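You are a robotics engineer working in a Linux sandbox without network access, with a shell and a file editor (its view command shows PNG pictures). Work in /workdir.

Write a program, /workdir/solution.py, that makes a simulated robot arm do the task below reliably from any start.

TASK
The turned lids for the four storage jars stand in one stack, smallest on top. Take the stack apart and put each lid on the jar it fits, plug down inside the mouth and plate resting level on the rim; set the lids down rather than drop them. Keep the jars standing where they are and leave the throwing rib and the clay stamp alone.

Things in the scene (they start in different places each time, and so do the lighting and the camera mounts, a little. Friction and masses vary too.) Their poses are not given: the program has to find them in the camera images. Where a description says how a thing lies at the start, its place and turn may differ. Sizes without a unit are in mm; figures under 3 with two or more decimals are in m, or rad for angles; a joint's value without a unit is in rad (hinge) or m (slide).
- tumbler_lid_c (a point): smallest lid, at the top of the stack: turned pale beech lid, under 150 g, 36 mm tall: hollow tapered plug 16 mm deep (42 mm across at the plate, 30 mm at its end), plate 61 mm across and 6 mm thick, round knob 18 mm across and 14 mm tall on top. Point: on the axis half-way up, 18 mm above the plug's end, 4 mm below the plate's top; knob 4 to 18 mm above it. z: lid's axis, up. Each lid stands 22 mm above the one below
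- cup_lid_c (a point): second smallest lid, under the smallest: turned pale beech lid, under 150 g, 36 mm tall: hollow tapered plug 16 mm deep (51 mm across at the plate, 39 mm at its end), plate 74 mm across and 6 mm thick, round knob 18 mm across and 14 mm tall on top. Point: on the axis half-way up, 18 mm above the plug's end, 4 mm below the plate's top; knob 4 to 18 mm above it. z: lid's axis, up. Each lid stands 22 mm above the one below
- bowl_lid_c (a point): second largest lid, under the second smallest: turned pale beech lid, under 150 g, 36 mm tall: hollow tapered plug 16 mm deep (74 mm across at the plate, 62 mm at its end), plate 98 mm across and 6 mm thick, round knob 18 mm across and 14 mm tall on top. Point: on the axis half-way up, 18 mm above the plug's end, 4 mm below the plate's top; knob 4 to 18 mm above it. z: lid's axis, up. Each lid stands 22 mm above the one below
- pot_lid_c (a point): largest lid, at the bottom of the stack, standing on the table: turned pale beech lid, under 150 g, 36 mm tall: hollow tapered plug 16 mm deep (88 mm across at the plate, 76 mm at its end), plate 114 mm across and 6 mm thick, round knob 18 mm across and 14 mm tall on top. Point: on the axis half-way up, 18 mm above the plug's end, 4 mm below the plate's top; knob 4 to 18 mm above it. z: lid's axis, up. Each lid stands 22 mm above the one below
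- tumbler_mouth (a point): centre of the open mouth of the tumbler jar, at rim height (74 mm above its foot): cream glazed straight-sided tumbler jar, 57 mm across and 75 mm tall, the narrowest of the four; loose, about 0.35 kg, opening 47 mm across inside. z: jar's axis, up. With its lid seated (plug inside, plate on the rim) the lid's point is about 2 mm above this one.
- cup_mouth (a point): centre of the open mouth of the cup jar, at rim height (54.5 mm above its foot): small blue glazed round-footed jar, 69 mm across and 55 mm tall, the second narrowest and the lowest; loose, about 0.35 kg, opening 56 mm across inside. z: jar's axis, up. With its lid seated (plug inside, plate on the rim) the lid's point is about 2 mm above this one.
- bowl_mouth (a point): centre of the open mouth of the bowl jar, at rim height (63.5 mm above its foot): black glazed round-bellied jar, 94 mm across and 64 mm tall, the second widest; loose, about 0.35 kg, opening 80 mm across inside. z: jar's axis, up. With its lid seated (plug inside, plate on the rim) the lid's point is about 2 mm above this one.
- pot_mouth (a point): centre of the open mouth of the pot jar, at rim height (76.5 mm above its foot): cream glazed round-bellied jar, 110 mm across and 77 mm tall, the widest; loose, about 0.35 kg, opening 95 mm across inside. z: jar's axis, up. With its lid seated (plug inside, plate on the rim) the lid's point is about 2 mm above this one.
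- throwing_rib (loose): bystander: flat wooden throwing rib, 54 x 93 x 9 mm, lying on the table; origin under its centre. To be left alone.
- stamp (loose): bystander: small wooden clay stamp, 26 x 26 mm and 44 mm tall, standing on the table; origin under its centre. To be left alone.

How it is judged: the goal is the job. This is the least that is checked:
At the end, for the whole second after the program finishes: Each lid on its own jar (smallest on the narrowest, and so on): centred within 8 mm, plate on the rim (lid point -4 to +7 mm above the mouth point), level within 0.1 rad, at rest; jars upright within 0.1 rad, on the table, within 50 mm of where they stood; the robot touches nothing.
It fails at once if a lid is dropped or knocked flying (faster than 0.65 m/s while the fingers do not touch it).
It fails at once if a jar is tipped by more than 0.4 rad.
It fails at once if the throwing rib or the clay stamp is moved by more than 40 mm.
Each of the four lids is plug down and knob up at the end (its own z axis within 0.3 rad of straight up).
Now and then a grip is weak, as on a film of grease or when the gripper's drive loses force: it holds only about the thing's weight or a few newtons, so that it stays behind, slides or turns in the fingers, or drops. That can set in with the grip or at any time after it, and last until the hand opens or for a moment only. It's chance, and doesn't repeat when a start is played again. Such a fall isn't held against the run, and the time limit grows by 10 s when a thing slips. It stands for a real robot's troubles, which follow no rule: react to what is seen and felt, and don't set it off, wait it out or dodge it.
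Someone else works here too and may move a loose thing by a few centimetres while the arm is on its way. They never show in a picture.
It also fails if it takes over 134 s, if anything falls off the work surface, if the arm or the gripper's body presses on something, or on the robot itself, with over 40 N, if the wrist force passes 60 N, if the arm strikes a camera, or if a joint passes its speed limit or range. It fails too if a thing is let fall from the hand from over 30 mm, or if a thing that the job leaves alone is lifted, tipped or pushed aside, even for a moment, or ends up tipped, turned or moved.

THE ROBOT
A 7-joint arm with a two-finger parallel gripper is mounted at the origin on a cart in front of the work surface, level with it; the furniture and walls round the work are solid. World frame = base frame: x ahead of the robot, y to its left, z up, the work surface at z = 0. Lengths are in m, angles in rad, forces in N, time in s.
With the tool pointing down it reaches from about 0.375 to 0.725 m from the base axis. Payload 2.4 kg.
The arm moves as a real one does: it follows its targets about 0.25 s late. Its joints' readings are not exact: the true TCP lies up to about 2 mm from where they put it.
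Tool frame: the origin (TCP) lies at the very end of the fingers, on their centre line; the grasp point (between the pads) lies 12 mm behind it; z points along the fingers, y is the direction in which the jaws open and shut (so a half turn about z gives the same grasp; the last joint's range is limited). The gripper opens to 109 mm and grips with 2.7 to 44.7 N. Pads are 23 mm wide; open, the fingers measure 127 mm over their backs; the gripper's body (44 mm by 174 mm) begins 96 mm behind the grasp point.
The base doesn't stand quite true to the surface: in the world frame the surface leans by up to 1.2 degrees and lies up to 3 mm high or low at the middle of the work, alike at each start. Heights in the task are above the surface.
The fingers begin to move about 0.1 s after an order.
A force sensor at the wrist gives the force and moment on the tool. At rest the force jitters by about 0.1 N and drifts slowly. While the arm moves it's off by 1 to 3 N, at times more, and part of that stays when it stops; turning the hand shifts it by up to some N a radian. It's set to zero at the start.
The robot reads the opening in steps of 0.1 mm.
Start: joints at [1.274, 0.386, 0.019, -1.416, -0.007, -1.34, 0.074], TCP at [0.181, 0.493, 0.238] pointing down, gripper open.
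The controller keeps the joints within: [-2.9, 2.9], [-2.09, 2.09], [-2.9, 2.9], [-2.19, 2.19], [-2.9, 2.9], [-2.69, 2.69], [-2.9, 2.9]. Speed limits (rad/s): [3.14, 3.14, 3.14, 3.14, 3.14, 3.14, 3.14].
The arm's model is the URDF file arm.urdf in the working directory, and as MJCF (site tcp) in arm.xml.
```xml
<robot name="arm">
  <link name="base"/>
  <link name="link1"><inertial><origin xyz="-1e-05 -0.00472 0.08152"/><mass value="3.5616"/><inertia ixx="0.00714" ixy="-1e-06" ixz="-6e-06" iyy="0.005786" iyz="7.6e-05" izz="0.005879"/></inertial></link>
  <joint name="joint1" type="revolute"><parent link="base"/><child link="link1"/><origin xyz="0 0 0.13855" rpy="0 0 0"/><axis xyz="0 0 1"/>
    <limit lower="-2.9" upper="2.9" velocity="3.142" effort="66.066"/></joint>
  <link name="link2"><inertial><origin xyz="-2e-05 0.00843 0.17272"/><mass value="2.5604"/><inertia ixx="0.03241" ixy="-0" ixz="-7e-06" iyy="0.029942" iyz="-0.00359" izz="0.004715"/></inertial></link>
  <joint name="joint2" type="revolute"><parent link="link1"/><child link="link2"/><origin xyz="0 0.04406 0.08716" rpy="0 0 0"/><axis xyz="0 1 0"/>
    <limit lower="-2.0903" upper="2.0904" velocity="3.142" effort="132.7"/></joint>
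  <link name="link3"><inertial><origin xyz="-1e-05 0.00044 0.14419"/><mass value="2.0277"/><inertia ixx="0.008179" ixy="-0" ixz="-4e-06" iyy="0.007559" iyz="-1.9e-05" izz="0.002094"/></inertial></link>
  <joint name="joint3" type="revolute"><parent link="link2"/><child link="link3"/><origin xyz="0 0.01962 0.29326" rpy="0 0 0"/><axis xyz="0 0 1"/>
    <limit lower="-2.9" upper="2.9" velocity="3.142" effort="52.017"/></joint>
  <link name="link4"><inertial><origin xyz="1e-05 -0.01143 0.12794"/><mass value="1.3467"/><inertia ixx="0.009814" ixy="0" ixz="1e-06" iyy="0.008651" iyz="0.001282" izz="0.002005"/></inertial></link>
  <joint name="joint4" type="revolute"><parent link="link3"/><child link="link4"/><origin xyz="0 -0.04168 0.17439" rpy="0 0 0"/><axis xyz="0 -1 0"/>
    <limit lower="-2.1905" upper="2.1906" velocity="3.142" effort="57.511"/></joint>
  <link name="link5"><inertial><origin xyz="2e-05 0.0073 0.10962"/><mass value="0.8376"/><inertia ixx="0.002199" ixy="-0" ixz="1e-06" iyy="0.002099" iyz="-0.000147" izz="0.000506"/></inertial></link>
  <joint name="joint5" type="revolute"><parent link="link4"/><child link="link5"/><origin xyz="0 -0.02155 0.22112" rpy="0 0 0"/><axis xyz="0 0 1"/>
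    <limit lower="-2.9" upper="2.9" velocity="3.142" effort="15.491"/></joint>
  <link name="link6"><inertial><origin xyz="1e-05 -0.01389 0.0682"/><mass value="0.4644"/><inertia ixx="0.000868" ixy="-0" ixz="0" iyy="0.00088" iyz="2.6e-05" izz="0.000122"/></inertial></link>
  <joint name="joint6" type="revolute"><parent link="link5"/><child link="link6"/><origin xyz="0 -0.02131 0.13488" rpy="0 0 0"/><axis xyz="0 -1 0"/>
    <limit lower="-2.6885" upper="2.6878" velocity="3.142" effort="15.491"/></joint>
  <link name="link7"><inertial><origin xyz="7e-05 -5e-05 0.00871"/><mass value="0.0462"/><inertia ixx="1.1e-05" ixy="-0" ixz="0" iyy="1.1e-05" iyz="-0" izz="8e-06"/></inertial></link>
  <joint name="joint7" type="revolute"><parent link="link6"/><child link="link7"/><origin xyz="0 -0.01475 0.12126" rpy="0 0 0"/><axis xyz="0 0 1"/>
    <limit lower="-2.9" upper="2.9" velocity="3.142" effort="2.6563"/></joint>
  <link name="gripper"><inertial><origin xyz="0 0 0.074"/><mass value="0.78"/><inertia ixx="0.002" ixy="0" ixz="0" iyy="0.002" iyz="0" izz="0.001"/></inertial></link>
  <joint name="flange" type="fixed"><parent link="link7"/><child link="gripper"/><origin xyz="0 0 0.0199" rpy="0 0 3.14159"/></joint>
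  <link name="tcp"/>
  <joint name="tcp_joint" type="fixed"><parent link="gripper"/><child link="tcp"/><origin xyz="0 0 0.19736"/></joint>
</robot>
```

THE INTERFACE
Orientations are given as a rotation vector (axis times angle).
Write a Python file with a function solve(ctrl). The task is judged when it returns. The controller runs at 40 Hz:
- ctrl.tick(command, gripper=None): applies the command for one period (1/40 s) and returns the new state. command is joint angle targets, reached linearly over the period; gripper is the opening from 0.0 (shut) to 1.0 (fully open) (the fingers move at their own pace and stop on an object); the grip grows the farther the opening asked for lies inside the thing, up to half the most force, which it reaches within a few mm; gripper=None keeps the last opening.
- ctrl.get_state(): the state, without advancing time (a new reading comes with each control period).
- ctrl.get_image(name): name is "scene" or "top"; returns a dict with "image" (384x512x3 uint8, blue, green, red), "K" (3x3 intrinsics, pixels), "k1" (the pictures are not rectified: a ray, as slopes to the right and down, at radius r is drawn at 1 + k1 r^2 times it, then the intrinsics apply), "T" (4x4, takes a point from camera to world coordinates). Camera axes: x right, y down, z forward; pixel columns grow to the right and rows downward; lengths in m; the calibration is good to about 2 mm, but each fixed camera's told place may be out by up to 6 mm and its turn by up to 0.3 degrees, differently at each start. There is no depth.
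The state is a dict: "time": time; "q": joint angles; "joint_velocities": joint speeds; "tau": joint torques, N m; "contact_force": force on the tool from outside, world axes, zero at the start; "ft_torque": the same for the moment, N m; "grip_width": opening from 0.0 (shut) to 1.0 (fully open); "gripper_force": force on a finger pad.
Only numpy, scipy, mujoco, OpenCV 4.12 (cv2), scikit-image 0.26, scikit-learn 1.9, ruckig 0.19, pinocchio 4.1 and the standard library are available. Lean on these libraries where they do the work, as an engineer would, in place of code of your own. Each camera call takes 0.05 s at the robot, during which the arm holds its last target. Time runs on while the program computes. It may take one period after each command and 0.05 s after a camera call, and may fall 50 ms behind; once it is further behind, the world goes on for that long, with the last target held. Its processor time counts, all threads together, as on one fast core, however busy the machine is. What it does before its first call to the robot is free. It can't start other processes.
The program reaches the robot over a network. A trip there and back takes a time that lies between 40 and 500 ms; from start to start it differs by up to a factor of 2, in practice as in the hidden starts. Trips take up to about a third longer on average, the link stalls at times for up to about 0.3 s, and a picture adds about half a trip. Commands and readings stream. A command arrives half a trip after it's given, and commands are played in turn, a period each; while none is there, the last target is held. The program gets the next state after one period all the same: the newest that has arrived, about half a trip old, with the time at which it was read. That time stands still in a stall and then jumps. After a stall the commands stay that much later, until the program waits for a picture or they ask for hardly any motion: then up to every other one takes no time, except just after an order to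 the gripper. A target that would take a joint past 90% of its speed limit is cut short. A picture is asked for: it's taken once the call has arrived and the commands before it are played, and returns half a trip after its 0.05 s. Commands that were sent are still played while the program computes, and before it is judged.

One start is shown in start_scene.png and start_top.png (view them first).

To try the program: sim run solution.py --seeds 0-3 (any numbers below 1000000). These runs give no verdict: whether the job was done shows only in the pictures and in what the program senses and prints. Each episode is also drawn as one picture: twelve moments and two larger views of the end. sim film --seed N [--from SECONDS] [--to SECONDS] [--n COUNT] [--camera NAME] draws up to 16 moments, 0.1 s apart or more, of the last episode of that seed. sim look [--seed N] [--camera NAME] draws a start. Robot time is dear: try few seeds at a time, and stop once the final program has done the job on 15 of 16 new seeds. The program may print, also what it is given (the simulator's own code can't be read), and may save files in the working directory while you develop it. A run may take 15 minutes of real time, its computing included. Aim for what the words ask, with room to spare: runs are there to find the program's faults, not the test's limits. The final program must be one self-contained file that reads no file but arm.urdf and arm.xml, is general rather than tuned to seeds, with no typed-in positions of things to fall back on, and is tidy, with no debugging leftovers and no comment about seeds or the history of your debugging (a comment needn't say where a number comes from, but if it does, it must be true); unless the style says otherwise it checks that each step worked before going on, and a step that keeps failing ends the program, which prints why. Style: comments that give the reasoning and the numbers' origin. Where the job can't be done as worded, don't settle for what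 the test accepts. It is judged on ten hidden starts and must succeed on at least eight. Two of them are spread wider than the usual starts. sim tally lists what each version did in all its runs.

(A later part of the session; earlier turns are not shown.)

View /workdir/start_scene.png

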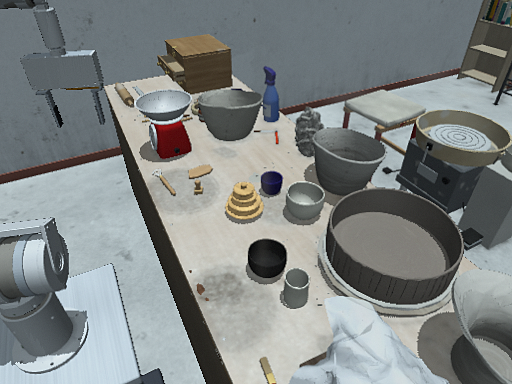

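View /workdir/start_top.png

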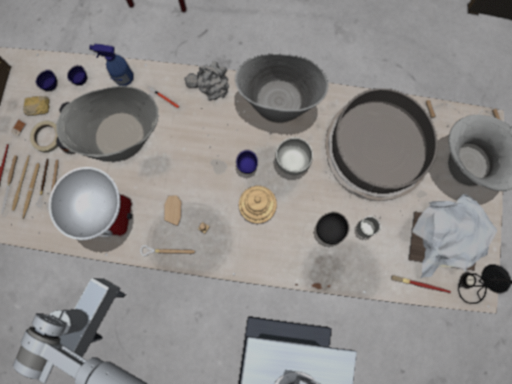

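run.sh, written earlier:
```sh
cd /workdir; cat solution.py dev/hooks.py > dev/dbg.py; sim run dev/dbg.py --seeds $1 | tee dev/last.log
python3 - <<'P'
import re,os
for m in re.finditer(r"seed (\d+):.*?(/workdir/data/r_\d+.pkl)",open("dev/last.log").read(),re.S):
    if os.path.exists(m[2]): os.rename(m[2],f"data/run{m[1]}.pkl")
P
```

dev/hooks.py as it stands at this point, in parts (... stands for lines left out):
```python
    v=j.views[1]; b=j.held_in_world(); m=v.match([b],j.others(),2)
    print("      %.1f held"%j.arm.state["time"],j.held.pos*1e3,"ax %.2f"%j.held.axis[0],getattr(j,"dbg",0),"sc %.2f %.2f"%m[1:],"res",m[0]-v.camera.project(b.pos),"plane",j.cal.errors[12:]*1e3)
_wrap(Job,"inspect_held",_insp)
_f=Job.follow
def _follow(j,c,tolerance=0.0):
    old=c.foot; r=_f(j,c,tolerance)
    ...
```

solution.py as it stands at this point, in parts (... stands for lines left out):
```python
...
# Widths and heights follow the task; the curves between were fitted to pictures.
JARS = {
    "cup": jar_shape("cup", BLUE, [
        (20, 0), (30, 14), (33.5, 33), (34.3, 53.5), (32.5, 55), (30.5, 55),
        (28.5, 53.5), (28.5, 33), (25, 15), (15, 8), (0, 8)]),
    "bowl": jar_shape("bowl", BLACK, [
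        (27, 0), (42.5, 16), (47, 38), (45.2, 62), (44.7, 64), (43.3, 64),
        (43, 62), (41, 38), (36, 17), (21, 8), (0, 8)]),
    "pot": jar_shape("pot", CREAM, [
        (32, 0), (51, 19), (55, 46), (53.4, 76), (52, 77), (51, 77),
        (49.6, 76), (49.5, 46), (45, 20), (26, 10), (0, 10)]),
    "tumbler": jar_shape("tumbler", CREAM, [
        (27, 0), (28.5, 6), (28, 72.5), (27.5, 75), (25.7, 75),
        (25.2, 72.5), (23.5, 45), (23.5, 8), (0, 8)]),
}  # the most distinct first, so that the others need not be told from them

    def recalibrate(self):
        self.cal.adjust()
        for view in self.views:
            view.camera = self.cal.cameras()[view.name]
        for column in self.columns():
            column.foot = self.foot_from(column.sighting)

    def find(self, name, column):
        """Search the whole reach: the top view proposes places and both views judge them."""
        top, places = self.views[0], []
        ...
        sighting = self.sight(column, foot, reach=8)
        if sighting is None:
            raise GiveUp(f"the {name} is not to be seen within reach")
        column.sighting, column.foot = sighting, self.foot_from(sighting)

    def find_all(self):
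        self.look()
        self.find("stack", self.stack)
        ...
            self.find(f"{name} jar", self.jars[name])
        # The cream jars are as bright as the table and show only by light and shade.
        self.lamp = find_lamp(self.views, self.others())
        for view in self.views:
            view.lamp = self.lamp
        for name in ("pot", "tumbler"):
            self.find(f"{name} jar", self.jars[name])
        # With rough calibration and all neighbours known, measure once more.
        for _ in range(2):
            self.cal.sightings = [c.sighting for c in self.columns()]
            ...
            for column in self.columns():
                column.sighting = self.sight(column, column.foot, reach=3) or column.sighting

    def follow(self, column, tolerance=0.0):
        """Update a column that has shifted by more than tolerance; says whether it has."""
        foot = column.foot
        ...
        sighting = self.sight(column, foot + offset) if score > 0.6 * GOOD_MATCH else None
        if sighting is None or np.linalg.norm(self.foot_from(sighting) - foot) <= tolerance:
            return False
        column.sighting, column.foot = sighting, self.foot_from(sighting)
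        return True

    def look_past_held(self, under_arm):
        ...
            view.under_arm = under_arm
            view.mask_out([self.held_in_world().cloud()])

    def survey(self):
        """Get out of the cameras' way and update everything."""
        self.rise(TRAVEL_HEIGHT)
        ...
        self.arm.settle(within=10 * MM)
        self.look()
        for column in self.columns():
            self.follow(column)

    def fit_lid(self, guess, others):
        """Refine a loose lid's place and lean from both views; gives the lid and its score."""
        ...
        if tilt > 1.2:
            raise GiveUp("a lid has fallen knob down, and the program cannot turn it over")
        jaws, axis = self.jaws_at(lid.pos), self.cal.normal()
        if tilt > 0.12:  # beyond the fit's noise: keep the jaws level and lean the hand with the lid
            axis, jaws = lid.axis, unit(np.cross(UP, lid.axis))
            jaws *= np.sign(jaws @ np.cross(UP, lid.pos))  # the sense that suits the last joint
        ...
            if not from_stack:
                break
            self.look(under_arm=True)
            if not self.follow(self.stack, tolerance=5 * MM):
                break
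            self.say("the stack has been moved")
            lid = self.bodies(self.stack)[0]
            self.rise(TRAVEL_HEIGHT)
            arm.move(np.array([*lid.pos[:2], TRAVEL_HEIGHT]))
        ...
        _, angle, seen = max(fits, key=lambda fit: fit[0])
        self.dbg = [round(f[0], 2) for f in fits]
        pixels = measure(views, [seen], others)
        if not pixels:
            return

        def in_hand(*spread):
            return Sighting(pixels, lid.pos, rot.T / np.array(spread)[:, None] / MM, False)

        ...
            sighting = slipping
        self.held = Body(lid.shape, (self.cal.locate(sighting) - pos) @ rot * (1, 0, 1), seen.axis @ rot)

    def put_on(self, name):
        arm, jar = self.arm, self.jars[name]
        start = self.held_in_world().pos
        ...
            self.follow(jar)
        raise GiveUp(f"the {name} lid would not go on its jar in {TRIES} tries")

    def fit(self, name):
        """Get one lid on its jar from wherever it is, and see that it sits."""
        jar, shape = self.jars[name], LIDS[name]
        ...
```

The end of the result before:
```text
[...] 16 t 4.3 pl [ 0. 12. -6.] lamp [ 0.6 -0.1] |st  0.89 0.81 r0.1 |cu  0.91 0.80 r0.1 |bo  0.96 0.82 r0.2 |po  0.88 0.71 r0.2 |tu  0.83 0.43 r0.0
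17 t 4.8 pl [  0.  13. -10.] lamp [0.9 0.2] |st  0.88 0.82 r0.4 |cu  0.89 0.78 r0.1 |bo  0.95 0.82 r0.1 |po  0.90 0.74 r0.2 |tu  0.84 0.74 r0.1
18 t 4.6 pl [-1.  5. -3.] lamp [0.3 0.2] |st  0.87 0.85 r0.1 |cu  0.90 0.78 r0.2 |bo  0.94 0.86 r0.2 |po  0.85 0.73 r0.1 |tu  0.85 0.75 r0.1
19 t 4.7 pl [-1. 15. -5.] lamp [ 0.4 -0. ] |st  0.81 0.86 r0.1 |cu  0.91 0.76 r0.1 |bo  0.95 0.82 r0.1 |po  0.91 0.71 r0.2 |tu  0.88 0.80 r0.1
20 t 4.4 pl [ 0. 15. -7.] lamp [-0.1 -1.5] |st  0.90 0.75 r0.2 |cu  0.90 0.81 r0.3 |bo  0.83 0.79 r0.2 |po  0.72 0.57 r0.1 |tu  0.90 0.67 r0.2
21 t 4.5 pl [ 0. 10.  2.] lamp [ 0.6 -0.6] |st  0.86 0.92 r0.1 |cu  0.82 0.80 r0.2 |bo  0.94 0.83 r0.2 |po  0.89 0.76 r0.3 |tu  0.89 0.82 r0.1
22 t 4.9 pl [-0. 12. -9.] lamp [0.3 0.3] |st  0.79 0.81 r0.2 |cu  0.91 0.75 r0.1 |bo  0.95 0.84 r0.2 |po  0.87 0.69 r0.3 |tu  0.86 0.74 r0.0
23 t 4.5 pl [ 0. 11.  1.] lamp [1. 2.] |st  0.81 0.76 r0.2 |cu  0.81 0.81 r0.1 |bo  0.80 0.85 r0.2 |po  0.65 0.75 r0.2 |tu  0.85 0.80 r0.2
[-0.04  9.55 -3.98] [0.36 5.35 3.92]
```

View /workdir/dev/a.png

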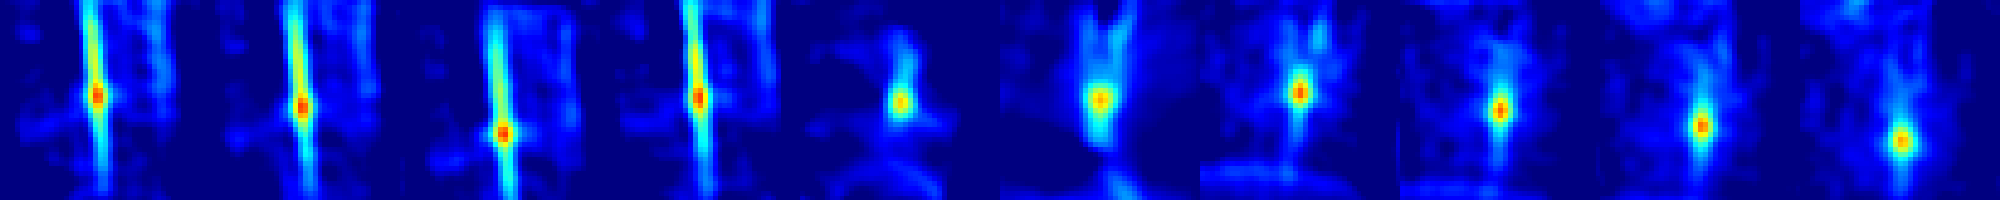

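```bash
cd /workdir; cat > dev/fit3.py <<'E'
import sys,pickle; sys.path[:0]=[".","dev"]
import solution as S, numpy as np
from scipy.optimize import minimize
name=sys.argv[1]; J=[j for i,j in enumerate(pickle.load(open("dev/jobs.pkl","rb"))) if i in(0,1,3,4,7,9,10,13,19,20,21,22)]
sh0=S.JARS[name]; P0=(sh0.profile+(0,S.RIM[name]))*1e3
def mk(x):
    P=P0.copy(); P[0,0]+=2*x[0]; P[1,0]+=x[1]; P[1,1]+=2*x[2]; P[2,0]+=x[3]*.5; 
    if name=="tumbler": P[3,0]+=x[4]*.5; P[4:6,0]+=x[5]*.5
    else: P[3:5,0]+=x[4]*.5; P[5:7,0]+=x[5]*.5
    return P
pos={(i,k):j.views[k].camera.at_height(j.views[k].match(j.bodies(j.jars[name]),[],2)[0],j.bodies(j.jars[name])[0].pos[2]) for i,j in enumerate(J) for k in(0,1)}
def f(x,rep=False):
    sh=S.Shape(mk(x)*1e-3-(0,S.RIM[name]),sh0.colour); t=0; d=[]
    for (i,k),p in pos.items():
        j=J[i]; v=j.views[k]; b=[S.Body(sh,p,j.cal.normal())]; v.under_arm=False
        px,sc,_=v.match(b,[],1); t+=sc; pos[i,k]=b[0].pos=v.camera.at_height(px,p[2])
        if k==1 and sh.colour==S.CREAM: v.under_arm=True; t+=v.scores(b,[],1)[0][1,1]; d.append(v.match(b,[],2)[0]-px)
    if rep and d: print(name,np.mean(d,0),np.std(d,0))
    return -t/len(J)+.0005*(x*x).sum()
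print(name,f(np.zeros(6),1)); r=minimize(f,np.zeros(6),method="COBYLA",options=dict(rhobeg=1,maxiter=150,tol=.05)); print(name,f(r.x,1),mk(r.x).round(1).tolist())
E
export OMP_NUM_THREADS=1; for n in tumbler cup bowl pot; do python3 dev/fit3.py $n & done; wait
```

```text
cup -1.6660770177841187
cup -1.6948533103839154 [[23.7, 0.0], [30.6, 12.7], [33.3, 33.0], [33.9, 53.5], [32.1, 55.0], [31.7, 55.0], [29.7, 53.5], [28.5, 33.0], [25.0, 15.0], [15.0, 8.0], [0.0, 8.0]]
bowl -1.7548418045043945
bowl -1.7566680105450998 [[26.9, 0.0], [42.7, 16.2], [46.9, 38.0], [45.5, 62.0], [45.0, 64.0], [43.2, 64.0], [42.9, 62.0], [41.0, 38.0], [36.0, 17.0], [21.0, 8.0], [0.0, 8.0]]
tumbler [-0.0083758  -0.28471322] [0.10032196 0.1838741 ]
tumbler -2.4294464588165283
tumbler [-0.00620866 -0.08170592] [0.10796489 0.15082081]
tumbler -2.4475586389520902 [[25.4, 0.0], [27.8, 5.9], [28.1, 72.5], [27.9, 75.0], [25.6, 75.0], [25.1, 72.5], [23.5, 45.0], [23.5, 8.0], [0.0, 8.0]]
pot [ 0.08533219 -0.19436356] [0.10449357 0.18980241]
pot -2.2786874771118164
pot [ 0.07059797 -0.03705422] [0.10054074 0.16702471]
pot -2.3043036103194385 [[31.2, 0.0], [50.7, 22.1], [55.3, 46.0], [53.5, 76.0], [52.1, 77.0], [50.9, 77.0], [49.5, 76.0], [49.5, 46.0], [45.0, 20.0], [26.0, 10.0], [0.0, 10.0]]
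```

```bash
cd /workdir; python3 - <<'E'
s=open("solution.py").read()
def rep(a,b):
    global s
    assert s.count(a)==1,(s.count(a),a)
    s=s.replace(a,b)
rep('''        (20, 0), (30, 14), (33.5, 33), (34.3, 53.5), (32.5, 55), (30.5, 55),
        (28.5, 53.5),''','''        (23.5, 0), (30.5, 13), (33.3, 33), (34, 53.5), (32.3, 55), (31.5, 55),
        (29.5, 53.5),''')
rep("(32, 0), (51, 19), (55, 46)","(31, 0), (50.7, 22), (55, 46)")
rep("(27, 0), (28.5, 6), (28, 72.5), (27.5, 75)","(25.5, 0), (28, 6), (28.1, 72.5), (27.8, 75)")
a=s.index("    def follow("); b=s.index("    def survey(")
s=s[:a]+'''    def resight(self, column):
        """Search for a column round its last place; gives a sighting or None."""
        offset, _ = search(self.views, self.bodies(column), self.others(column),
                           grid(SHOVE, SHOVE, 0, step=1.5 * MM))
        return self.sight(column, column.foot + offset)

    def shift_of(self, column, sighting):
        return np.linalg.norm(self.foot_from(sighting) - column.foot)

    def update(self, column, sighting):
        if sighting:
            column.sighting, column.foot = sighting, self.foot_from(sighting)

'''+s[b:]
rep('''            self.follow(column)
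''','''            self.update(column, self.resight(column))
''')
rep('''        column.sighting, column.foot = sighting, self.foot_from(sighting)

    def find_all''','''        self.update(column, sighting)

    def find_all''')
rep('''            if not self.follow(self.stack, tolerance=5 * MM):
                break
            self.say("the stack has been moved")
''','''            sighting = self.resight(self.stack)
            if not sighting or self.shift_of(self.stack, sighting) < 5 * MM:
                break
            self.say("the stack has been moved")
            self.update(self.stack, sighting)
''')
rep('''        if not pixels:
            return

''','''        for view in self.views:
            view.mask_out([seen.cloud()])  # so that a jar can be looked for past it
        if not pixels:
            return

''')
a=s.index("    def put_on("); b=s.index("    def fit(self, name)")
s=s[:a]+'''    def lift(self):
        """Raise the held lid until its plug clears everything."""
        if tilt_of(-self.arm.rot[:, 2]) > LEVEL:  # a leaning lid first comes off along its axis
            self.arm.move(self.arm.pos - self.arm.rot[:, 2] * LID_POINT)
        self.rise(CARRY_HEIGHT + PLATE_TOP)
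        self.check_held()

    def step_aside(self, jar):
        """Hold the lid over the table beside the jar, out of the cameras' way, and find the jar."""
        self.lift()
        x, y, _ = jar.foot
        aside = np.array([np.clip(x, 0.45, 0.6), y + np.copysign(0.18, PARK[1] - y), CARRY_HEIGHT])
        self.carry(aside, self.jaws_at(aside))
        self.inspect_held()
        for view in self.views:
            view.under_arm = False
        self.update(jar, self.resight(jar))

    def put_on(self, name):
        """Seat the held lid on its jar. The fingers open only once the rim carries it."""
        arm, jar = self.arm, self.jars[name]
        self.lift()
        if not self.turned_for_camera:
            # Seen with the jaws across the line of sight, the lid shows the camera's sideways error.
            here = np.array([*arm.pos[:2], CARRY_HEIGHT])
            self.carry(here, self.jaws_at(here, turn=np.pi / 2))
            self.inspect_held(first=True)
            self.turned_for_camera = True

        def over_jar(height):
            self.carry(self.seat(name) + self.cal.normal() * height, self.jaws_at(jar.foot))

        false_alarm = False
        for _ in range(TRIES):
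            over_jar(CARRY_HEIGHT - self.seat(name)[2])
            over_jar(30 * MM)  # the plug's end 14 mm above the rim
            self.inspect_held()
            # Half hidden by the lid, the jar is seen well enough to tell a shove but not to aim by.
            sighting = self.resight(jar)
            if not false_alarm and (not sighting or self.shift_of(jar, sighting) > 7 * MM):
                self.say(f"the {name} jar may have been moved")
                before = jar.foot
                self.step_aside(jar)
                false_alarm = np.linalg.norm(jar.foot - before) < 4 * MM
                continue
            over_jar(22 * MM)
            arm.settle()
            goal = self.seat(name) - arm.rot @ self.held.pos
            contact = arm.touch(goal, beyond=6 * MM, holding=True)
            self.check_held()
            # A plug that lands on the rim stops 16 mm short.
            if contact is not None and contact[2] - goal[2] < 5 * MM:
                self.cal.touches.append(contact + arm.rot @ self.held.pos - UP * (RIM[name] + SEATED))
                if arm.set_jaws(JAWS_OPEN) < JAWS_OPEN - 5 * MM:
                    raise GiveUp("the fingers do not open")
                self.held = None
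                arm.move(arm.pos - arm.rot[:, 2] * 20 * MM)
                return
            self.say(f"the {name} lid did not go in")
            self.step_aside(jar)
        raise GiveUp(f"the {name} lid would not go on its jar in {TRIES} tries")

'''+s[b:]
rep('''SHOVE =''','''CARRY_HEIGHT = TRAVEL_HEIGHT + LID_POINT
LEVEL = 0.12  # a lean under this is within the noise of a fit
SHOVE =''')
rep("if tilt > 0.12:  # beyond the fit's noise: keep","if tilt > LEVEL:  # keep")
open("solution.py","w").write(s)
h=open("dev/hooks.py").read()
a=h.index("_f=Job.follow"); b=h.index("_ft=")
h=h[:a]+'''def _rs(j,s,c):
    n=[k for k,x in [("stack",j.stack),*j.jars.items()] if x is c][0]
    if j.views[0].under_arm or not s or j.shift_of(c,s)>.0015 or len(s.pixels)<2:
        print("      resight",n,"U" if j.views[0].under_arm else "",s and (j.foot_from(s)-c.foot)*1e3,s and list(s.pixels))
_wrap(Job,"resight",_rs)
'''+h[b:]
open("dev/hooks.py","w").write(h)
E
bash dev/run.sh 0-3
```

```text
seed 0: ran (90.86 s, 10.95 s of it while the program computed)
  peaks (forces smoothed over 0.04 s; joint_speed as a share of its limit): {'wrist_N': 13.48, 'joint_speed': 0.46}
  printed:
          resight stack U [0.4 0.3 0.2] ['scene']
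          9.6 touch pick [ 0.3 -0.2 -1. ] F [ 1.3 -1.1  4.4]
          14.1 held [0.6 0.  5.9] ax -0.00 [0.91] sc 0.41 0.05 res [-0.1  0.2] plane [-0.3  7.8 -5.3]
          16.8 held [-0.9 -0.   5.7] ax -0.00 [0.79, 0.73, 0.7, 0.69, 0.63] sc 0.23 0.09 res [-3.  -1.2] plane [-0.2  8.  -6.2]
          resight tumbler U [-0.3  1.6 -0.1] ['scene']
          19.6 touch held [ 0.2  0.1 -0.4] F [ 1.2 -0.5  3.5]
          fit_lid [0. 0. 0.] tilt 0.07 sc 0.84
      22.8 s  the tumbler lid is on its jar
          resight stack U [0.  0.2 0.2] ['scene']
          29.4 touch pick [ 0.2 -0.1  0.5] F [ 1.2 -0.9  3.4]
      32.1 s  cup lid: the lid slipped out of the fingers
          fit_lid [0. 0. 0.] tilt 0.06 sc 0.84
          fit_lid [0. 0. 0.] tilt 0.06 sc 0.84
      34.0 s  the cup lid lies at [0.6 0.2 0.1], leaning 0.06 rad
          41.1 touch pick [ 0.2 -0.1  3. ] F [ 0.9 -0.7  4. ]
          46.2 held [-1.4  0.   6.1] ax -0.00 [0.93, 0.82, 0.81, 0.74, 0.69] sc 0.75 0.11 res [0.  0.1] plane [-0.2  9.8 -6.2]
          resight cup U [-0.5 -1.  -0.1] ['scene']
          48.9 touch held [ 0.  -0.1  1.1] F [ 1.5 -1.2  3.6]
          resight cup  [-1.2 -0.9 -0. ] ['top', 'scene']
          fit_lid [0. 0. 0.] tilt 0.10 sc 0.89
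      52.6 s  the cup lid is on its jar
          resight stack U [0.3 0.3 0.2] ['scene']
          58.6 touch pick [ 0.1 -0.1  0.6] F [ 1.3 -0.9  3.9]
          64.4 held [1.1 0.  4.2] ax -0.00 [0.9, 0.81, 0.79, 0.7, 0.64] sc 0.64 0.08 res [-0.2 -0. ] plane [ 0.3 12.1 -8.1]
          resight bowl U [-0.1  0.3  0.1] ['scene']
          67.4 touch held [-0.  -0.1 -0.3] F [ 1.3 -0.6  4.1]
          resight bowl  [-1.2 -2.4 -0.1] ['top', 'scene']
          fit_lid [ 0.  0. -3.] tilt 0.05 sc 0.87
      71.0 s  the bowl lid is on its jar
          resight stack U [0.4 0.6 0. ] ['scene']
          77.3 touch pick [ 0.  -0.   0.5] F [ 1.1 -0.6  3.4]
          82.7 held [0.7 0.  3.9] ax 0.00 [0.9, 0.7, 0.66, 0.53, 0.51] sc 0.54 0.09 res [ 0.  -0.2] plane [ 0.2 12.6 -7.2]
          resight pot U [ 0.5  1.3 -0.2] ['scene']
          85.4 touch held [ 0.  -0.   0.8] F [ 0.4 -0.7  3.3]
          resight pot  [-1.2 -5.8 -0.2] ['top', 'scene']
          fit_lid [0. 0. 0.] tilt 0.02 sc 0.86
      88.7 s  the pot lid is on its jar
      88.7 s  done: all four lids are seated
    /workdir/data/r_299254.pkl
seed 1: ran (82.43 s, 8.12 s of it while the program computed)
  peaks (forces smoothed over 0.04 s; joint_speed as a share of its limit): {'wrist_N': 10.62, 'joint_speed': 0.46}
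  printed:
          resight stack U [-0.6  0.3  0.1] ['scene']
          9.1 touch pick [ 0. -0. -2.] F [-1.3  0.1  3.5]
          13.6 held [ 1.2 -0.   5.9] ax 0.00 [0.94] sc 0.09 0.13 res [-3.   1.3] plane [-1.4 10.7 -4.5]
          16.6 held [ 1.2 -0.   5.8] ax -0.00 [0.94, 0.85, 0.85, 0.8, 0.76] sc 0.70 0.04 res [-0.2 -0.7] plane [-1.5 10.5 -4.5]
          resight tumbler U [-0.3 -0.6  0.1] ['scene']
          19.1 touch held [-0.1 -0.1  2.5] F [-1.8 -0.5  2.8]
          fit_lid [0. 0. 0.] tilt 0.04 sc 0.88
      22.4 s  the tumbler lid is on its jar
          resight stack U [-0.2  0.3  0.1] ['scene']
          28.3 touch pick [-0.   0.1  0.2] F [-1.  -0.2  3.6]
          33.6 held [ 0.7 -0.   4. ] ax 0.00 [0.91, 0.75, 0.82, 0.67, 0.68] sc 0.16 0.07 res [0.  0.1] plane [ 0.1 11.2 -8.6]
          resight cup U [ 1.   1.2 -0.1] ['scene']
          36.3 touch held [-0.2 -0.   0.7] F [-1.3  0.2  3.9]
          resight cup  [-0.1 -3.9  0.1] ['top', 'scene']
          fit_lid [0. 0. 0.] tilt 0.09 sc 0.86
      39.7 s  the cup lid is on its jar
          resight stack U [0.5 1.  0. ] ['scene']
          45.4 touch pick [ 0.1 -0.   0.2] F [-1.5 -0.1  4.4]
          50.6 held [1.5 0.  3.9] ax -0.00 [0.92, 0.74, 0.73, 0.61, 0.62] sc 0.04 0.20 res [-3. -2.] plane [ 0.4 13.1 -8.9]
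          resight bowl U [ -6.8 -11.5   0. ] ['scene']
      50.6 s  the bowl jar may have been moved
          53.4 held [1.5 0.  4.4] ax -0.00 [0.91, 0.71, 0.71, 0.56, 0.51] sc 0.59 0.08 res [0.2 0.9] plane [ 0.4 13.2 -8.9]
          56.2 held [ 1.8 -0.   4.3] ax 0.00 [0.94, 0.75, 0.74, 0.63, 0.62] sc 0.06 0.08 res [ 0.8 -1. ] plane [ 0.4 13.1 -8.9]
          resight bowl U [ -6.1 -10.5  -0.1] ['scene']
          59.0 touch held [0.2 0.  0.4] F [-2.1  0.1  2.9]
          resight bowl  [-1.  -6.3 -0. ] ['top', 'scene']
          fit_lid [0. 0. 0.] tilt 0.07 sc 0.87
      62.5 s  the bowl lid is on its jar
          resight stack U [0.6 0.4 0. ] ['scene']
          68.8 touch pick [ 0.  -0.   0.3] F [-1.5 -0.1  4.2]
          74.3 held [1.9 0.  4. ] ax -0.00 [0.92, 0.75, 0.7, 0.61, 0.6] sc 0.24 0.05 res [ 0.1 -0.4] plane [ 0.4 14.7 -8.7]
          resight pot U [ 0.7  1.5 -0. ] ['scene']
          77.1 touch held [-0.1  0.1  0.2] F [-1.7  0.1  5. ]
          resight pot  [-1.4  4.7 -0.1] ['top', 'scene']
          fit_lid [0. 0. 0.] tilt 0.04 sc 0.82
      80.2 s  the pot lid is on its jar
      80.2 s  done: all four lids are seated
    /workdir/data/r_299105.pkl
seed 2: ran (80.53 s, 7.88 s of it while the program computed)
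  peaks (forces smoothed over 0.04 s; joint_speed as a share of its limit): {'wrist_N': 12.75, 'joint_speed': 0.49}
  printed:
          resight stack U [-0.3  0.9 -0. ] ['scene']
          8.9 touch pick [-0.  -0.5  1.4] F [-0.4 -0.5  3.2]
          12.9 held [-0. -0.  6.] ax 0.00 [0.88] sc 0.63 0.12 res [-0.1  0.3] plane [ 0.7 12.2  0.7]
          16.1 held [-1.2 -0.   5.8] ax 0.00 [0.94, 0.84, 0.85, 0.78, 0.75] sc 0.53 0.04 res [-0.1 -0.3] plane [ 0.2 11.8 -2.1]
          resight tumbler U [-0.   0.4  0.1] ['scene']
          19.2 touch held [ 0.4 -0.  -0.9] F [-1.9 -0.2  8.3]
          fit_lid [0. 0. 0.] tilt 0.07 sc 0.85
      22.5 s  the tumbler lid is on its jar
          resight stack U [ 0.1  0.8 -0.1] ['scene']
          28.2 touch pick [ 0.  -0.3  0.2] F [-0.2 -0.4  3.9]
          34.0 held [-0.5 -0.   5.9] ax -0.00 [0.89, 0.79, 0.81, 0.72, 0.7] sc 0.36 0.06 res [0.3 0.2] plane [-0.1 12.9 -4.7]
          resight cup U [ 1.   1.6 -0. ] ['scene']
          37.0 touch held [ 0.1  0.4 -0.8] F [-0.2 -0.1  3.3]
          fit_lid [0. 0. 0.] tilt 0.05 sc 0.90
      40.6 s  the cup lid is on its jar
          resight stack U [ 0.3  1.3 -0.1] ['scene']
          47.1 touch pick [ 0.  -0.2  0.4] F [-0.5  0.1  4.4]
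          52.5 held [-1.6 -0.   5.9] ax -0.00 [0.93, 0.74, 0.75, 0.64, 0.62] sc -0.13 0.04 res [ 0.1 -0.4] plane [-0.2 12.6 -5.9]
          resight bowl U [-0.3  1.1 -0.1] ['scene']
          55.3 touch held [0.  0.  0.8] F [-0.5  0.2  2.3]
          fit_lid [0. 0. 0.] tilt 0.05 sc 0.88
      58.9 s  the bowl lid is on its jar
          resight stack U [ 0.9  0.8 -0.1] ['scene']
          65.3 touch pick [ 0.  -0.1  0.4] F [-0.6  0.3  4.2]
          71.2 held [-1.5  0.   6.1] ax 0.00 [0.9, 0.65, 0.73, 0.54, 0.63] sc 0.34 0.06 res [-0.4  0.1] plane [ 0.2 15.3 -6.5]
          resight pot U [-0.3 -0.6 -0. ] ['scene']
          74.0 touch held [ 0.1 -0.1  0.4] F [-1.1 -0.3  2.9]
          fit_lid [0. 0. 0.] tilt 0.03 sc 0.91
      77.9 s  the pot lid is on its jar
      77.9 s  done: all four lids are seated
    /workdir/data/r_284893.pkl
seed 3: ran (76.85 s, 8.65 s of it while the program computed)
  peaks (forces smoothed over 0.04 s; joint_speed as a share of its limit): {'wrist_N': 9.7, 'joint_speed': 0.46}
  printed:
          resight stack U [0.2 0.2 0. ] ['scene']
          9.3 touch pick [ 0.2  0.  -1. ] F [-0.3 -0.4  3.3]
          13.4 held [-3.   0.   6.1] ax 0.00 [0.89] sc 0.20 0.19 res [ 3.  -0.9] plane [ -0.6   9.5 -10.4]
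          16.4 held [-2.   0.   6.2] ax 0.00 [0.94, 0.88, 0.85, 0.83, 0.75] sc 0.31 0.02 res [-0.  -0.3] plane [-0.5  9.6 -9.1]
          resight tumbler U [-0.3  0.7  0. ] ['scene']
          18.7 touch held [-0.2  0.4  4.8] F [-0.5  0.5  2.7]
          resight tumbler  [0.9 2.6 0.1] ['top', 'scene']
          fit_lid [0. 0. 0.] tilt 0.09 sc 0.84
      22.0 s  the tumbler lid is on its jar
          resight stack U [0.3 0.4 0. ] ['scene']
          27.9 touch pick [ 0.2  0.  -0.1] F [ 0.  -0.1  3.2]
          32.6 held [ 0.2 -0.   5.4] ax -0.00 [0.85, 0.76, 0.76, 0.65, 0.64] sc 0.74 0.09 res [-0.9 -1. ] plane [ 0.8 18.4 -1.6]
          resight cup U [-1.  -0.5 -0.2] ['scene']
          35.2 touch held [-0.3 -0.2  0.9] F [-0.1 -0.   3.7]
          resight cup  [-1.5 -0.7 -0.1] ['top', 'scene']
          fit_lid [0. 0. 0.] tilt 0.05 sc 0.88
      38.8 s  the cup lid is on its jar
          resight stack U [ 0.4  1.1 -0. ] ['scene']
          44.9 touch pick [ 0.1 -0.2 -0.2] F [-0.7 -0.1  5. ]
          50.3 held [-0.1 -0.   5.8] ax -0.00 [0.93, 0.74, 0.75, 0.63, 0.64] sc 0.17 0.11 res [-1.  -0.8] plane [ 1.  20.3 -4.3]
          resight bowl U [1.  1.3 0. ] ['scene']
          53.3 touch held [-0.1  0.4 -1.8] F [-0.7 -0.3  3. ]
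          resight bowl  [-1.6 -2.1  0.1] ['top', 'scene']
          fit_lid [0. 0. 0.] tilt 0.05 sc 0.87
      56.8 s  the bowl lid is on its jar
          resight stack U [0.9 1.4 0. ] ['scene']
          63.1 touch pick [ 0.  -0.1 -0.1] F [-0.9  0.4  4.6]
          68.3 held [-0.6  0.   6. ] ax -0.00 [0.92, 0.64, 0.7, 0.46, 0.59] sc 0.31 0.10 res [-0.6  0.4] plane [ 0.7 19.  -6.8]
          resight pot U [ 0.1 -0.   0.1] ['scene']
          71.1 touch held [-0.   0.3  0.2] F [-0.5 -0.6  3.6]
          fit_lid [0. 0. 0.] tilt 0.02 sc 0.80
      74.3 s  the pot lid is on its jar
      74.3 s  done: all four lids are seated
    /workdir/data/r_300227.pkl
seed 0 drawn, picture: /workdir/pics/film_32_0.png
seed 1 drawn, picture: /workdir/pics/film_32_1.png
seed 2 drawn, picture: /workdir/pics/film_32_2.png
seed 3 drawn, picture: /workdir/pics/film_32_3.png
4 run
```

View /workdir/pics/film_32_1.png

```bash
cd /workdir; cat > dev/tk.py <<'E'
import pickle,sys,numpy as np
np.set_printoptions(suppress=True,linewidth=200,precision=1)
T=np.array(pickle.load(open(f"data/run{sys.argv[1]}.pkl","rb"))["ticks"])
for r in T[(T[:,0]>float(sys.argv[2]))&(T[:,0]<float(sys.argv[3]))][::int(sys.argv[4])]: print("%.2f"%r[0],r[1:4]*1e3,(r[4:7]-r[1:4])*1e3,r[7:10],"w %.1f f %.1f"%(r[10]*1e3,r[11]))
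E
python3 dev/tk.py 0 29.3 32.2 3; echo; python3 dev/tk.py 3 17.9 19.9 2; echo;  python3 dev/tk.py 1 58 60 2
```

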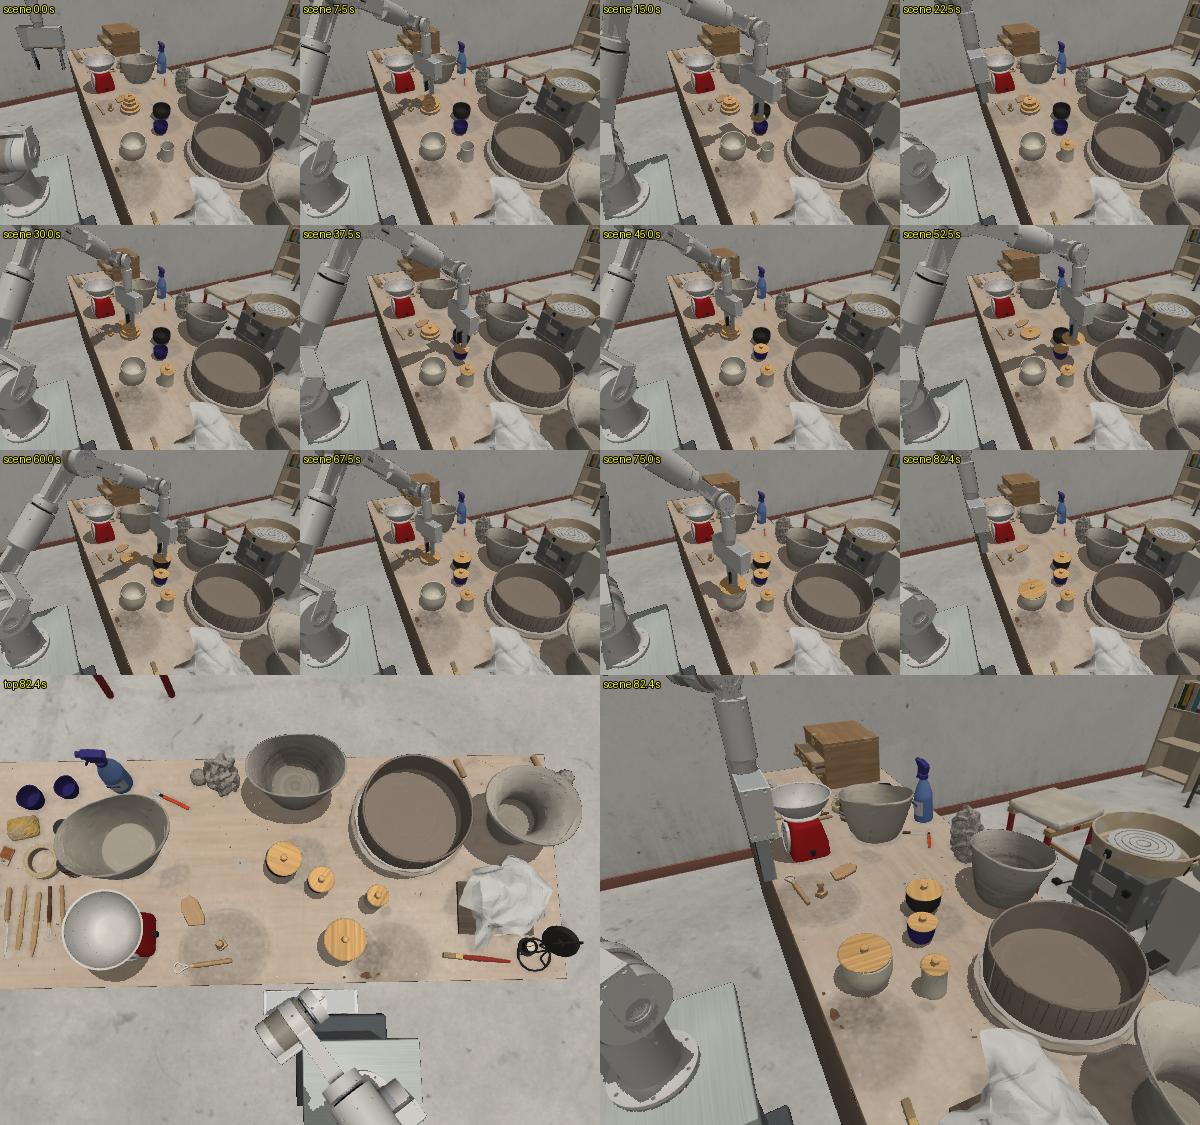

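```text
29.33 [593.4 216.7  61.2] [ 0.2 -0.1  3.9] [ 1.2 -1.1  2.9] w 38.1 f 1.2
29.40 [593.3 216.8  67.1] [ 0.2 -0.1 -2.2] [ 1.  -1.1  4.4] w 38.1 f 2.0
29.48 [593.3 216.8  67.1] [ 0.2 -0.2 -2.4] [ 1.1 -0.7  6.6] w 38.1 f 3.2
29.55 [593.3 216.8  67.1] [ 0.2 -0.1 -2.5] [ 0.7 -0.6  7.8] w 38.1 f 3.9
29.62 [593.3 216.8  67.1] [ 0.3 -0.1 -2.5] [ 0.4 -0.6  8.9] w 38.1 f 4.5
29.70 [593.3 216.8  67.1] [ 0.3 -0.2 -2.5] [ 1.  -0.6  8.5] w 38.1 f 4.3
29.77 [593.3 216.8  67.1] [ 0.2 -0.2 -2.5] [ 0.8 -0.4  8.9] w 38.1 f 4.3
29.86 [593.3 216.8  67.1] [ 0.2 -0.2 -2.5] [ 1.4 -0.3  7.7] w 38.1 f 3.8
29.93 [593.3 216.8  67.1] [ 0.1 -0.2 -2.4] [ 1.7 -0.2  6.5] w 38.1 f 3.3
30.01 [593.3 216.8  67.1] [ 0.1 -0.2 -2.4] [ 1.8 -0.3  6.1] w 38.1 f 3.0
30.07 [593.3 216.8  67.1] [ 0.  -0.2 -2.3] [ 2.  -0.3  5.8] w 38.1 f 2.8
30.15 [593.3 216.8  67.1] [ 0.  -0.2 -2.3] [ 1.8 -0.4  5.7] w 38.1 f 2.7
30.15 [593.3 216.8  67.1] [ 0.  -0.2 -2.3] [ 1.8 -0.4  5.7] w 38.1 f 2.7
30.15 [593.3 216.8  67.1] [ 0.  -0.2 -2.3] [ 1.8 -0.4  5.7] w 38.1 f 2.7
30.38 [593.3 216.8  67.1] [ 0.  -0.2 -2.3] [ 2.1 -0.2  5.4] w 38.1 f 2.6
30.45 [593.3 216.8  67.1] [-0.  -0.3 -2.3] [ 2.  -0.2  5.4] w 38.1 f 2.6
30.52 [593.3 216.8  67.1] [-0.  -0.3 -2.3] [ 2.  -0.3  5.4] w 38.1 f 2.6
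30.60 [593.3 216.8  67.1] [-0.  -0.3 -2.3] [ 2.1 -0.4  5.5] w 38.1 f 2.6
30.68 [593.3 216.8  67.1] [-0.  -0.2 -2.3] [ 2.1 -0.3  5.3] w 38.1 f 2.6
30.75 [593.3 216.8  67.1] [-0.  -0.2 -2.3] [ 2.  -0.2  5.4] w 38.1 f 2.6
30.83 [593.3 216.8  67.1] [-0.  -0.3 -2.3] [ 2.1 -0.2  5.3] w 38.1 f 2.6
30.90 [593.3 216.8  67.1] [-0.  -0.3 -2.3] [ 2.1 -0.2  5.4] w 38.1 f 2.6
30.98 [593.3 216.8  67.1] [-0.  -0.3 -2.3] [ 1.8 -0.4  5.4] w 38.1 f 2.6
31.05 [593.3 216.8  67.1] [ 0.1 -1.1 -2.2] [ 1.7 -1.3  4.4] w 35.7 f 2.3
31.12 [593.3 216.8  67.1] [-0.3 -1.7 -2.2] [ 1.3 -2.5  5.4] w 26.7 f 2.6
31.21 [593.3 216.8  67.1] [-0.6 -0.6 -2.2] [ 1.6 -1.3  4.1] w 17.3 f 24.1
31.27 [593.3 216.8  67.1] [-0.8 -0.6 -2.1] [ 1.5 -0.6  2.5] w 17.8 f 3.7
31.36 [593.3 216.8  67.1] [-0.7 -1.  -1.9] [ 1.3 -1.   1.7] w 17.9 f 1.8
31.43 [593.3 216.8  67.3] [-0.8 -1.1 -2. ] [ 1.3 -1.4  0.8] w 17.9 f 1.5
31.50 [593.3 216.8  69.7] [-0.8 -1.  -4.2] [ 1.2 -1.   0.1] w 17.9 f 1.6
31.58 [593.3 216.8  77.6] [ -0.8  -1.  -11.8] [ 1.  -1.1 -0.3] w 17.8 f 1.7
31.66 [593.3 216.8  91.8] [ -0.7  -0.8 -24.9] [ 1.5 -0.8 -0.5] w 17.8 f 1.8
31.73 [593.3 216.8 109.9] [ -0.6  -0.7 -40.3] [ 0.7 -0.6 -0.3] w 17.8 f 1.8
31.80 [593.3 216.8 128.3] [ -0.5  -0.6 -52.4] [ 2.  -0.9 -1.1] w 17.6 f 1.7
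31.82 [593.3 216.8 143.7] [ -0.4  -0.6 -65.8] [ 2.6 -0.5 -0.6] w 17.3 f 1.6
31.82 [593.3 216.8 153.1] [ -0.4  -0.6 -75.3] [ 2.6 -0.5 -0.6] w 17.3 f 1.6
32.02 [593.3 216.8 156.6] [  1.   -0.1 -46.2] [ 0.6 -0.5  1.2] w 0.4 f 0.0
32.11 [593.3 216.8 157. ] [  0.7  -0.2 -38.5] [ 1.1 -0.5 -0.2] w 0.4 f 0.0
32.17 [592.8 216.7 157.2] [  0.7  -0.3 -32.4] [ 0.8 -0.6  1. ] w 0.4 f 0.0

17.92 [584.5 190.2  93.7] [-0.1  0.1  5.5] [ 0.  -0.1 -0.6] w 17.0 f 22.3
17.97 [584.5 190.1  92.7] [-0.1  0.1  5.6] [ 0.2 -0.6 -0.2] w 17.0 f 22.3
18.02 [584.5 190.1  91.7] [-0.1  0.2  5.7] [-0.1 -1.  -0.2] w 17.0 f 22.3
18.06 [584.5 190.1  90.7] [-0.1  0.2  5.9] [-0.2 -0.4 -0.6] w 17.0 f 22.3
18.12 [584.5 190.1  89.7] [-0.1  0.2  5.8] [-0.3 -0.6 -0.4] w 17.0 f 22.3
18.17 [584.5 190.1  88.7] [-0.1  0.3  5.8] [ 0.5 -1.3 -0.3] w 17.0 f 22.3
18.22 [584.5 190.1  87.7] [-0.2  0.3  5.8] [ 0.7 -0.9 -0.2] w 17.0 f 22.3
18.26 [584.5 190.1  86.7] [-0.2  0.3  6. ] [ 0.6  0.1 -0.8] w 17.0 f 22.3
18.32 [584.5 190.1  85.7] [-0.1  0.3  5.9] [0.5 0.2 0.2] w 17.0 f 22.3
18.37 [584.6 190.1  84.7] [-0.2  0.4  5.9] [-0.2 -0.1 -0.2] w 17.0 f 22.4
18.42 [584.6 190.1  83.7] [-0.2  0.4  5.9] [-0.5 -0.2 -0.2] w 17.0 f 22.3
18.47 [584.6 190.1  82.7] [-0.2  0.4  5.9] [-0.2 -0.1 -0.5] w 17.0 f 22.3
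18.52 [584.6 190.1  82.3] [-0.2  0.4  5.3] [ 0.7 -0.7  0.2] w 17.0 f 22.3
18.57 [584.6 190.   81.9] [-0.2  0.4  4.7] [ 0.5 -0.2 -0.1] w 17.0 f 22.3
18.62 [584.6 190.   81.5] [-0.2  0.5  4.1] [ 0.4 -0.1 -0.5] w 17.0 f 22.3
18.67 [584.6 190.   81.1] [-0.2  0.4  3.9] [-0.3  0.4  2.2] w 17.0 f 22.4
18.72 [584.5 190.1  87. ] [-0.2  0.4 -2.3] [-0.4  0.5  4.3] w 17.0 f 22.4
18.77 [584.5 190.1  87. ] [-0.2  0.4 -2.3] [-0.5  0.7  6.5] w 17.0 f 22.4
18.82 [584.5 190.1  87. ] [-0.1  0.5 -2.4] [-0.8 -0.1  7.1] w 17.0 f 22.4
18.87 [584.5 190.1  87. ] [-0.1  0.5 -2.4] [-0.3 -0.1  2. ] w 17.6 f 0.1
18.92 [584.5 190.1  87. ] [ 0.3  0.4 -3. ] [ 0.1 -0.3 -0.2] w 22.1 f 0.0
18.97 [584.5 190.1  87. ] [ 0.2 -0.3 -2.9] [ 0.4 -0.7  0.5] w 28.3 f 0.0
19.02 [584.5 190.1  87. ] [-0.9 -0.4 -2.9] [-0.2 -0.   0.1] w 34.4 f 0.0
19.07 [584.5 190.1  87. ] [-1.4 -0.6 -3. ] [ 0.3 -0.4 -0.4] w 36.8 f 0.0
19.12 [584.5 190.1  87. ] [-1.4 -0.8 -2.9] [ 0.  -0.6  0.1] w 37.5 f 0.0
19.17 [584.5 190.1  87. ] [-1.5 -0.6 -2.9] [ 0.1 -0.3 -0.3] w 37.8 f 0.0
19.22 [584.5 190.1  87. ] [-1.1 -0.7 -2.8] [ 0.1 -0.9 -0.3] w 37.9 f 0.0
19.27 [584.5 190.1  87. ] [-0.9 -0.4 -2.6] [-0.3 -0.1  0.3] w 37.9 f 0.0
19.32 [584.5 190.1  87.2] [-0.8 -0.5 -2.6] [ 0.3 -0.7 -0.2] w 37.9 f 0.0
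19.37 [584.5 190.1  88.3] [-0.7 -0.4 -3.5] [-0.2 -0.4 -0.1] w 38.1 f 0.0
19.42 [584.5 190.1  91.3] [-0.5 -0.5 -6.1] [ 0.  -0.9  0. ] w 38.1 f 0.0
19.47 [584.5 190.2  95.6] [ -0.4  -0.4 -10. ] [ 0.  -0.2 -0.3] w 38.1 f 0.0
19.52 [584.4 190.2 100.2] [ -0.3  -0.4 -13.9] [ 0.3 -0.8 -0.5] w 38.1 f 0.0
19.57 [584.4 190.2 104. ] [ -0.2  -0.4 -16.7] [ 0.4  0.2 -0.2] w 38.1 f 0.0
19.62 [584.3 190.3 106.3] [ -0.2  -0.4 -17.2] [ 0.1 -0.5 -0.3] w 38.1 f 0.0
19.67 [584.3 190.3 107. ] [ -0.1  -0.4 -15.3] [ 0.1  0.1 -0.1] w 38.1 f 0.0
19.72 [584.3 190.3 107. ] [  0.1  -0.4 -12.3] [ 0.1 -0.1 -0.4] w 38.1 f 0.0
19.77 [584.3 190.3 107.2] [ 0.2 -0.3 -9.5] [ 0.6 -1.3  0.8] w 38.1 f 0.0
19.82 [584.3 190.3 108.3] [ 0.3 -0.3 -8.1] [ 0.8 -1.9  0.5] w 38.1 f 0.0
19.87 [584.3 190.3 111.4] [ 0.3 -0.3 -9.2] [ 0.3 -0.3 -0.2] w 38.1 f 0.0

58.01 [640.  205.3  78.7] [-0.2  0.4  5.6] [-1.9  0.3 -1. ] w 17.3 f 22.5
58.06 [640.  205.3  77.7] [-0.2  0.4  5.7] [-1.9 -0.1  0.2] w 17.3 f 22.5
58.10 [640.  205.3  76.7] [-0.2  0.4  5.8] [-1.6 -0.7 -0.2] w 17.3 f 22.5
58.16 [640.  205.3  75.7] [-0.2  0.4  5.7] [-1.6 -0.5 -0.7] w 17.3 f 22.5
58.21 [640.1 205.2  74.7] [-0.2  0.5  5.7] [-1.7  0.2 -0.8] w 17.3 f 22.5
58.26 [640.1 205.2  73.7] [-0.2  0.5  5.7] [-1.8  0.2 -0.9] w 17.3 f 22.5
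58.30 [640.1 205.2  72.7] [-0.2  0.5  5.9] [-1.3  0.1 -1.1] w 17.3 f 22.5
58.35 [640.1 205.2  72. ] [-0.2  0.5  5.6] [-1.3  0.5 -0.4] w 17.3 f 22.5
58.41 [640.1 205.2  71.6] [-0.2  0.5  4.8] [-0.6 -0.  -0.5] w 17.3 f 22.5
58.46 [640.1 205.2  71.2] [-0.2  0.5  4.2] [-1.9 -0.8  0. ] w 17.3 f 22.5
58.50 [640.1 205.2  70.8] [-0.2  0.4  3.9] [-1.8 -0.2 -0.6] w 17.3 f 22.5
58.55 [640.1 205.2  70.4] [-0.2  0.4  3.4] [-1.  -0.1 -0.4] w 17.3 f 22.5
58.61 [640.1 205.2  70. ] [-0.1  0.2  3. ] [-0.8 -0.4 -0.3] w 17.3 f 22.5
58.65 [640.1 205.2  69.6] [-0.1  0.2  2.9] [-1.2 -0.6  0. ] w 17.3 f 22.5
58.71 [640.1 205.2  69.2] [-0.1  0.2  2.7] [-0.8 -0.5 -0.4] w 17.3 f 22.5
58.76 [640.1 205.2  68.8] [-0.1  0.1  2.5] [-0.8  0.  -0.4] w 17.3 f 22.5
58.81 [640.1 205.2  68.4] [-0.1  0.1  2.5] [-1.2 -0.1 -0.7] w 17.3 f 22.5
58.86 [640.1 205.2  68. ] [-0.   0.1  2.4] [-0.9 -0.  -0.7] w 17.3 f 22.5
58.90 [640.1 205.2  67.6] [-0.   0.1  2.6] [-1.   0.3  0.7] w 17.3 f 22.9
58.96 [640.2 205.2  67.2] [0.1 0.  2.9] [-1.6  0.2  2.6] w 17.3 f 23.6
59.01 [640.1 205.2  72.1] [ 0.2  0.  -2.1] [-2.1 -0.   3.7] w 17.3 f 24.2
59.06 [640.1 205.2  72.1] [ 0.2  0.  -2.2] [-2.7 -0.   5.7] w 17.3 f 24.8
59.11 [640.1 205.2  72.1] [ 0.2 -0.  -2.2] [-3.1 -0.3  6.5] w 17.3 f 25.1
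59.15 [640.1 205.2  72.1] [ 0.2  0.1 -2.2] [-2.7  0.5  7.1] w 17.8 f 6.6
59.20 [640.1 205.2  72.1] [ 0.5  1.  -2.2] [-1.1  0.7  6.1] w 22.3 f 4.8
59.26 [640.1 205.2  72.1] [ 0.6  3.3 -2.2] [-1.   2.3  6.6] w 29.7 f 4.8
59.31 [640.1 205.2  72.1] [ 0.2  5.  -2.1] [-1.   3.4  5.6] w 35.0 f 4.3
59.36 [640.1 205.2  72.1] [-0.   3.7 -2.2] [-1.6  0.4  4.8] w 37.0 f 3.7
59.41 [640.1 205.2  72.1] [-0.2  3.2 -2.2] [-1.   0.4  4.3] w 37.6 f 2.0
59.46 [640.1 205.2  72.1] [-0.5  3.3 -2.2] [-0.4  0.9  2.9] w 37.8 f 1.4
59.50 [640.1 205.2  72.1] [-0.8  3.6 -2.1] [-0.5  1.7  2.3] w 37.9 f 1.0
59.56 [640.1 205.2  72.1] [-1.1  2.8 -2.1] [-0.5  1.2  1.9] w 37.9 f 0.8
59.61 [640.1 205.2  72.3] [-1.2  2.3 -2.3] [-0.8  1.2  1.6] w 37.9 f 0.7
59.65 [640.1 205.2  73.4] [-1.2  1.8 -3.4] [-1.1  1.2  1.4] w 37.9 f 0.6
59.70 [640.  205.3  76.4] [-1.2  1.3 -6.3] [-1.3  1.2  1. ] w 37.9 f 0.4
59.76 [640.  205.3  80.7] [ -1.    0.4 -10.5] [-1.4  0.2  0.1] w 37.9 f 0.1
59.81 [639.9 205.3  85.2] [ -0.8  -0.6 -14.9] [-1.4  0.4 -0.3] w 38.1 f 0.0
59.86 [639.9 205.4  89.1] [ -0.5  -1.9 -17.9] [-1.5  0.1 -0.4] w 38.1 f 0.0
59.90 [639.8 205.4  91.4] [  0.1  -3.3 -18.6] [-1.5  0.1 -0.5] w 38.1 f 0.0
59.95 [639.8 205.4  92.1] [  0.6  -4.5 -16.5] [-0.7 -1.2 -0.3] w 38.1 f 0.0
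```

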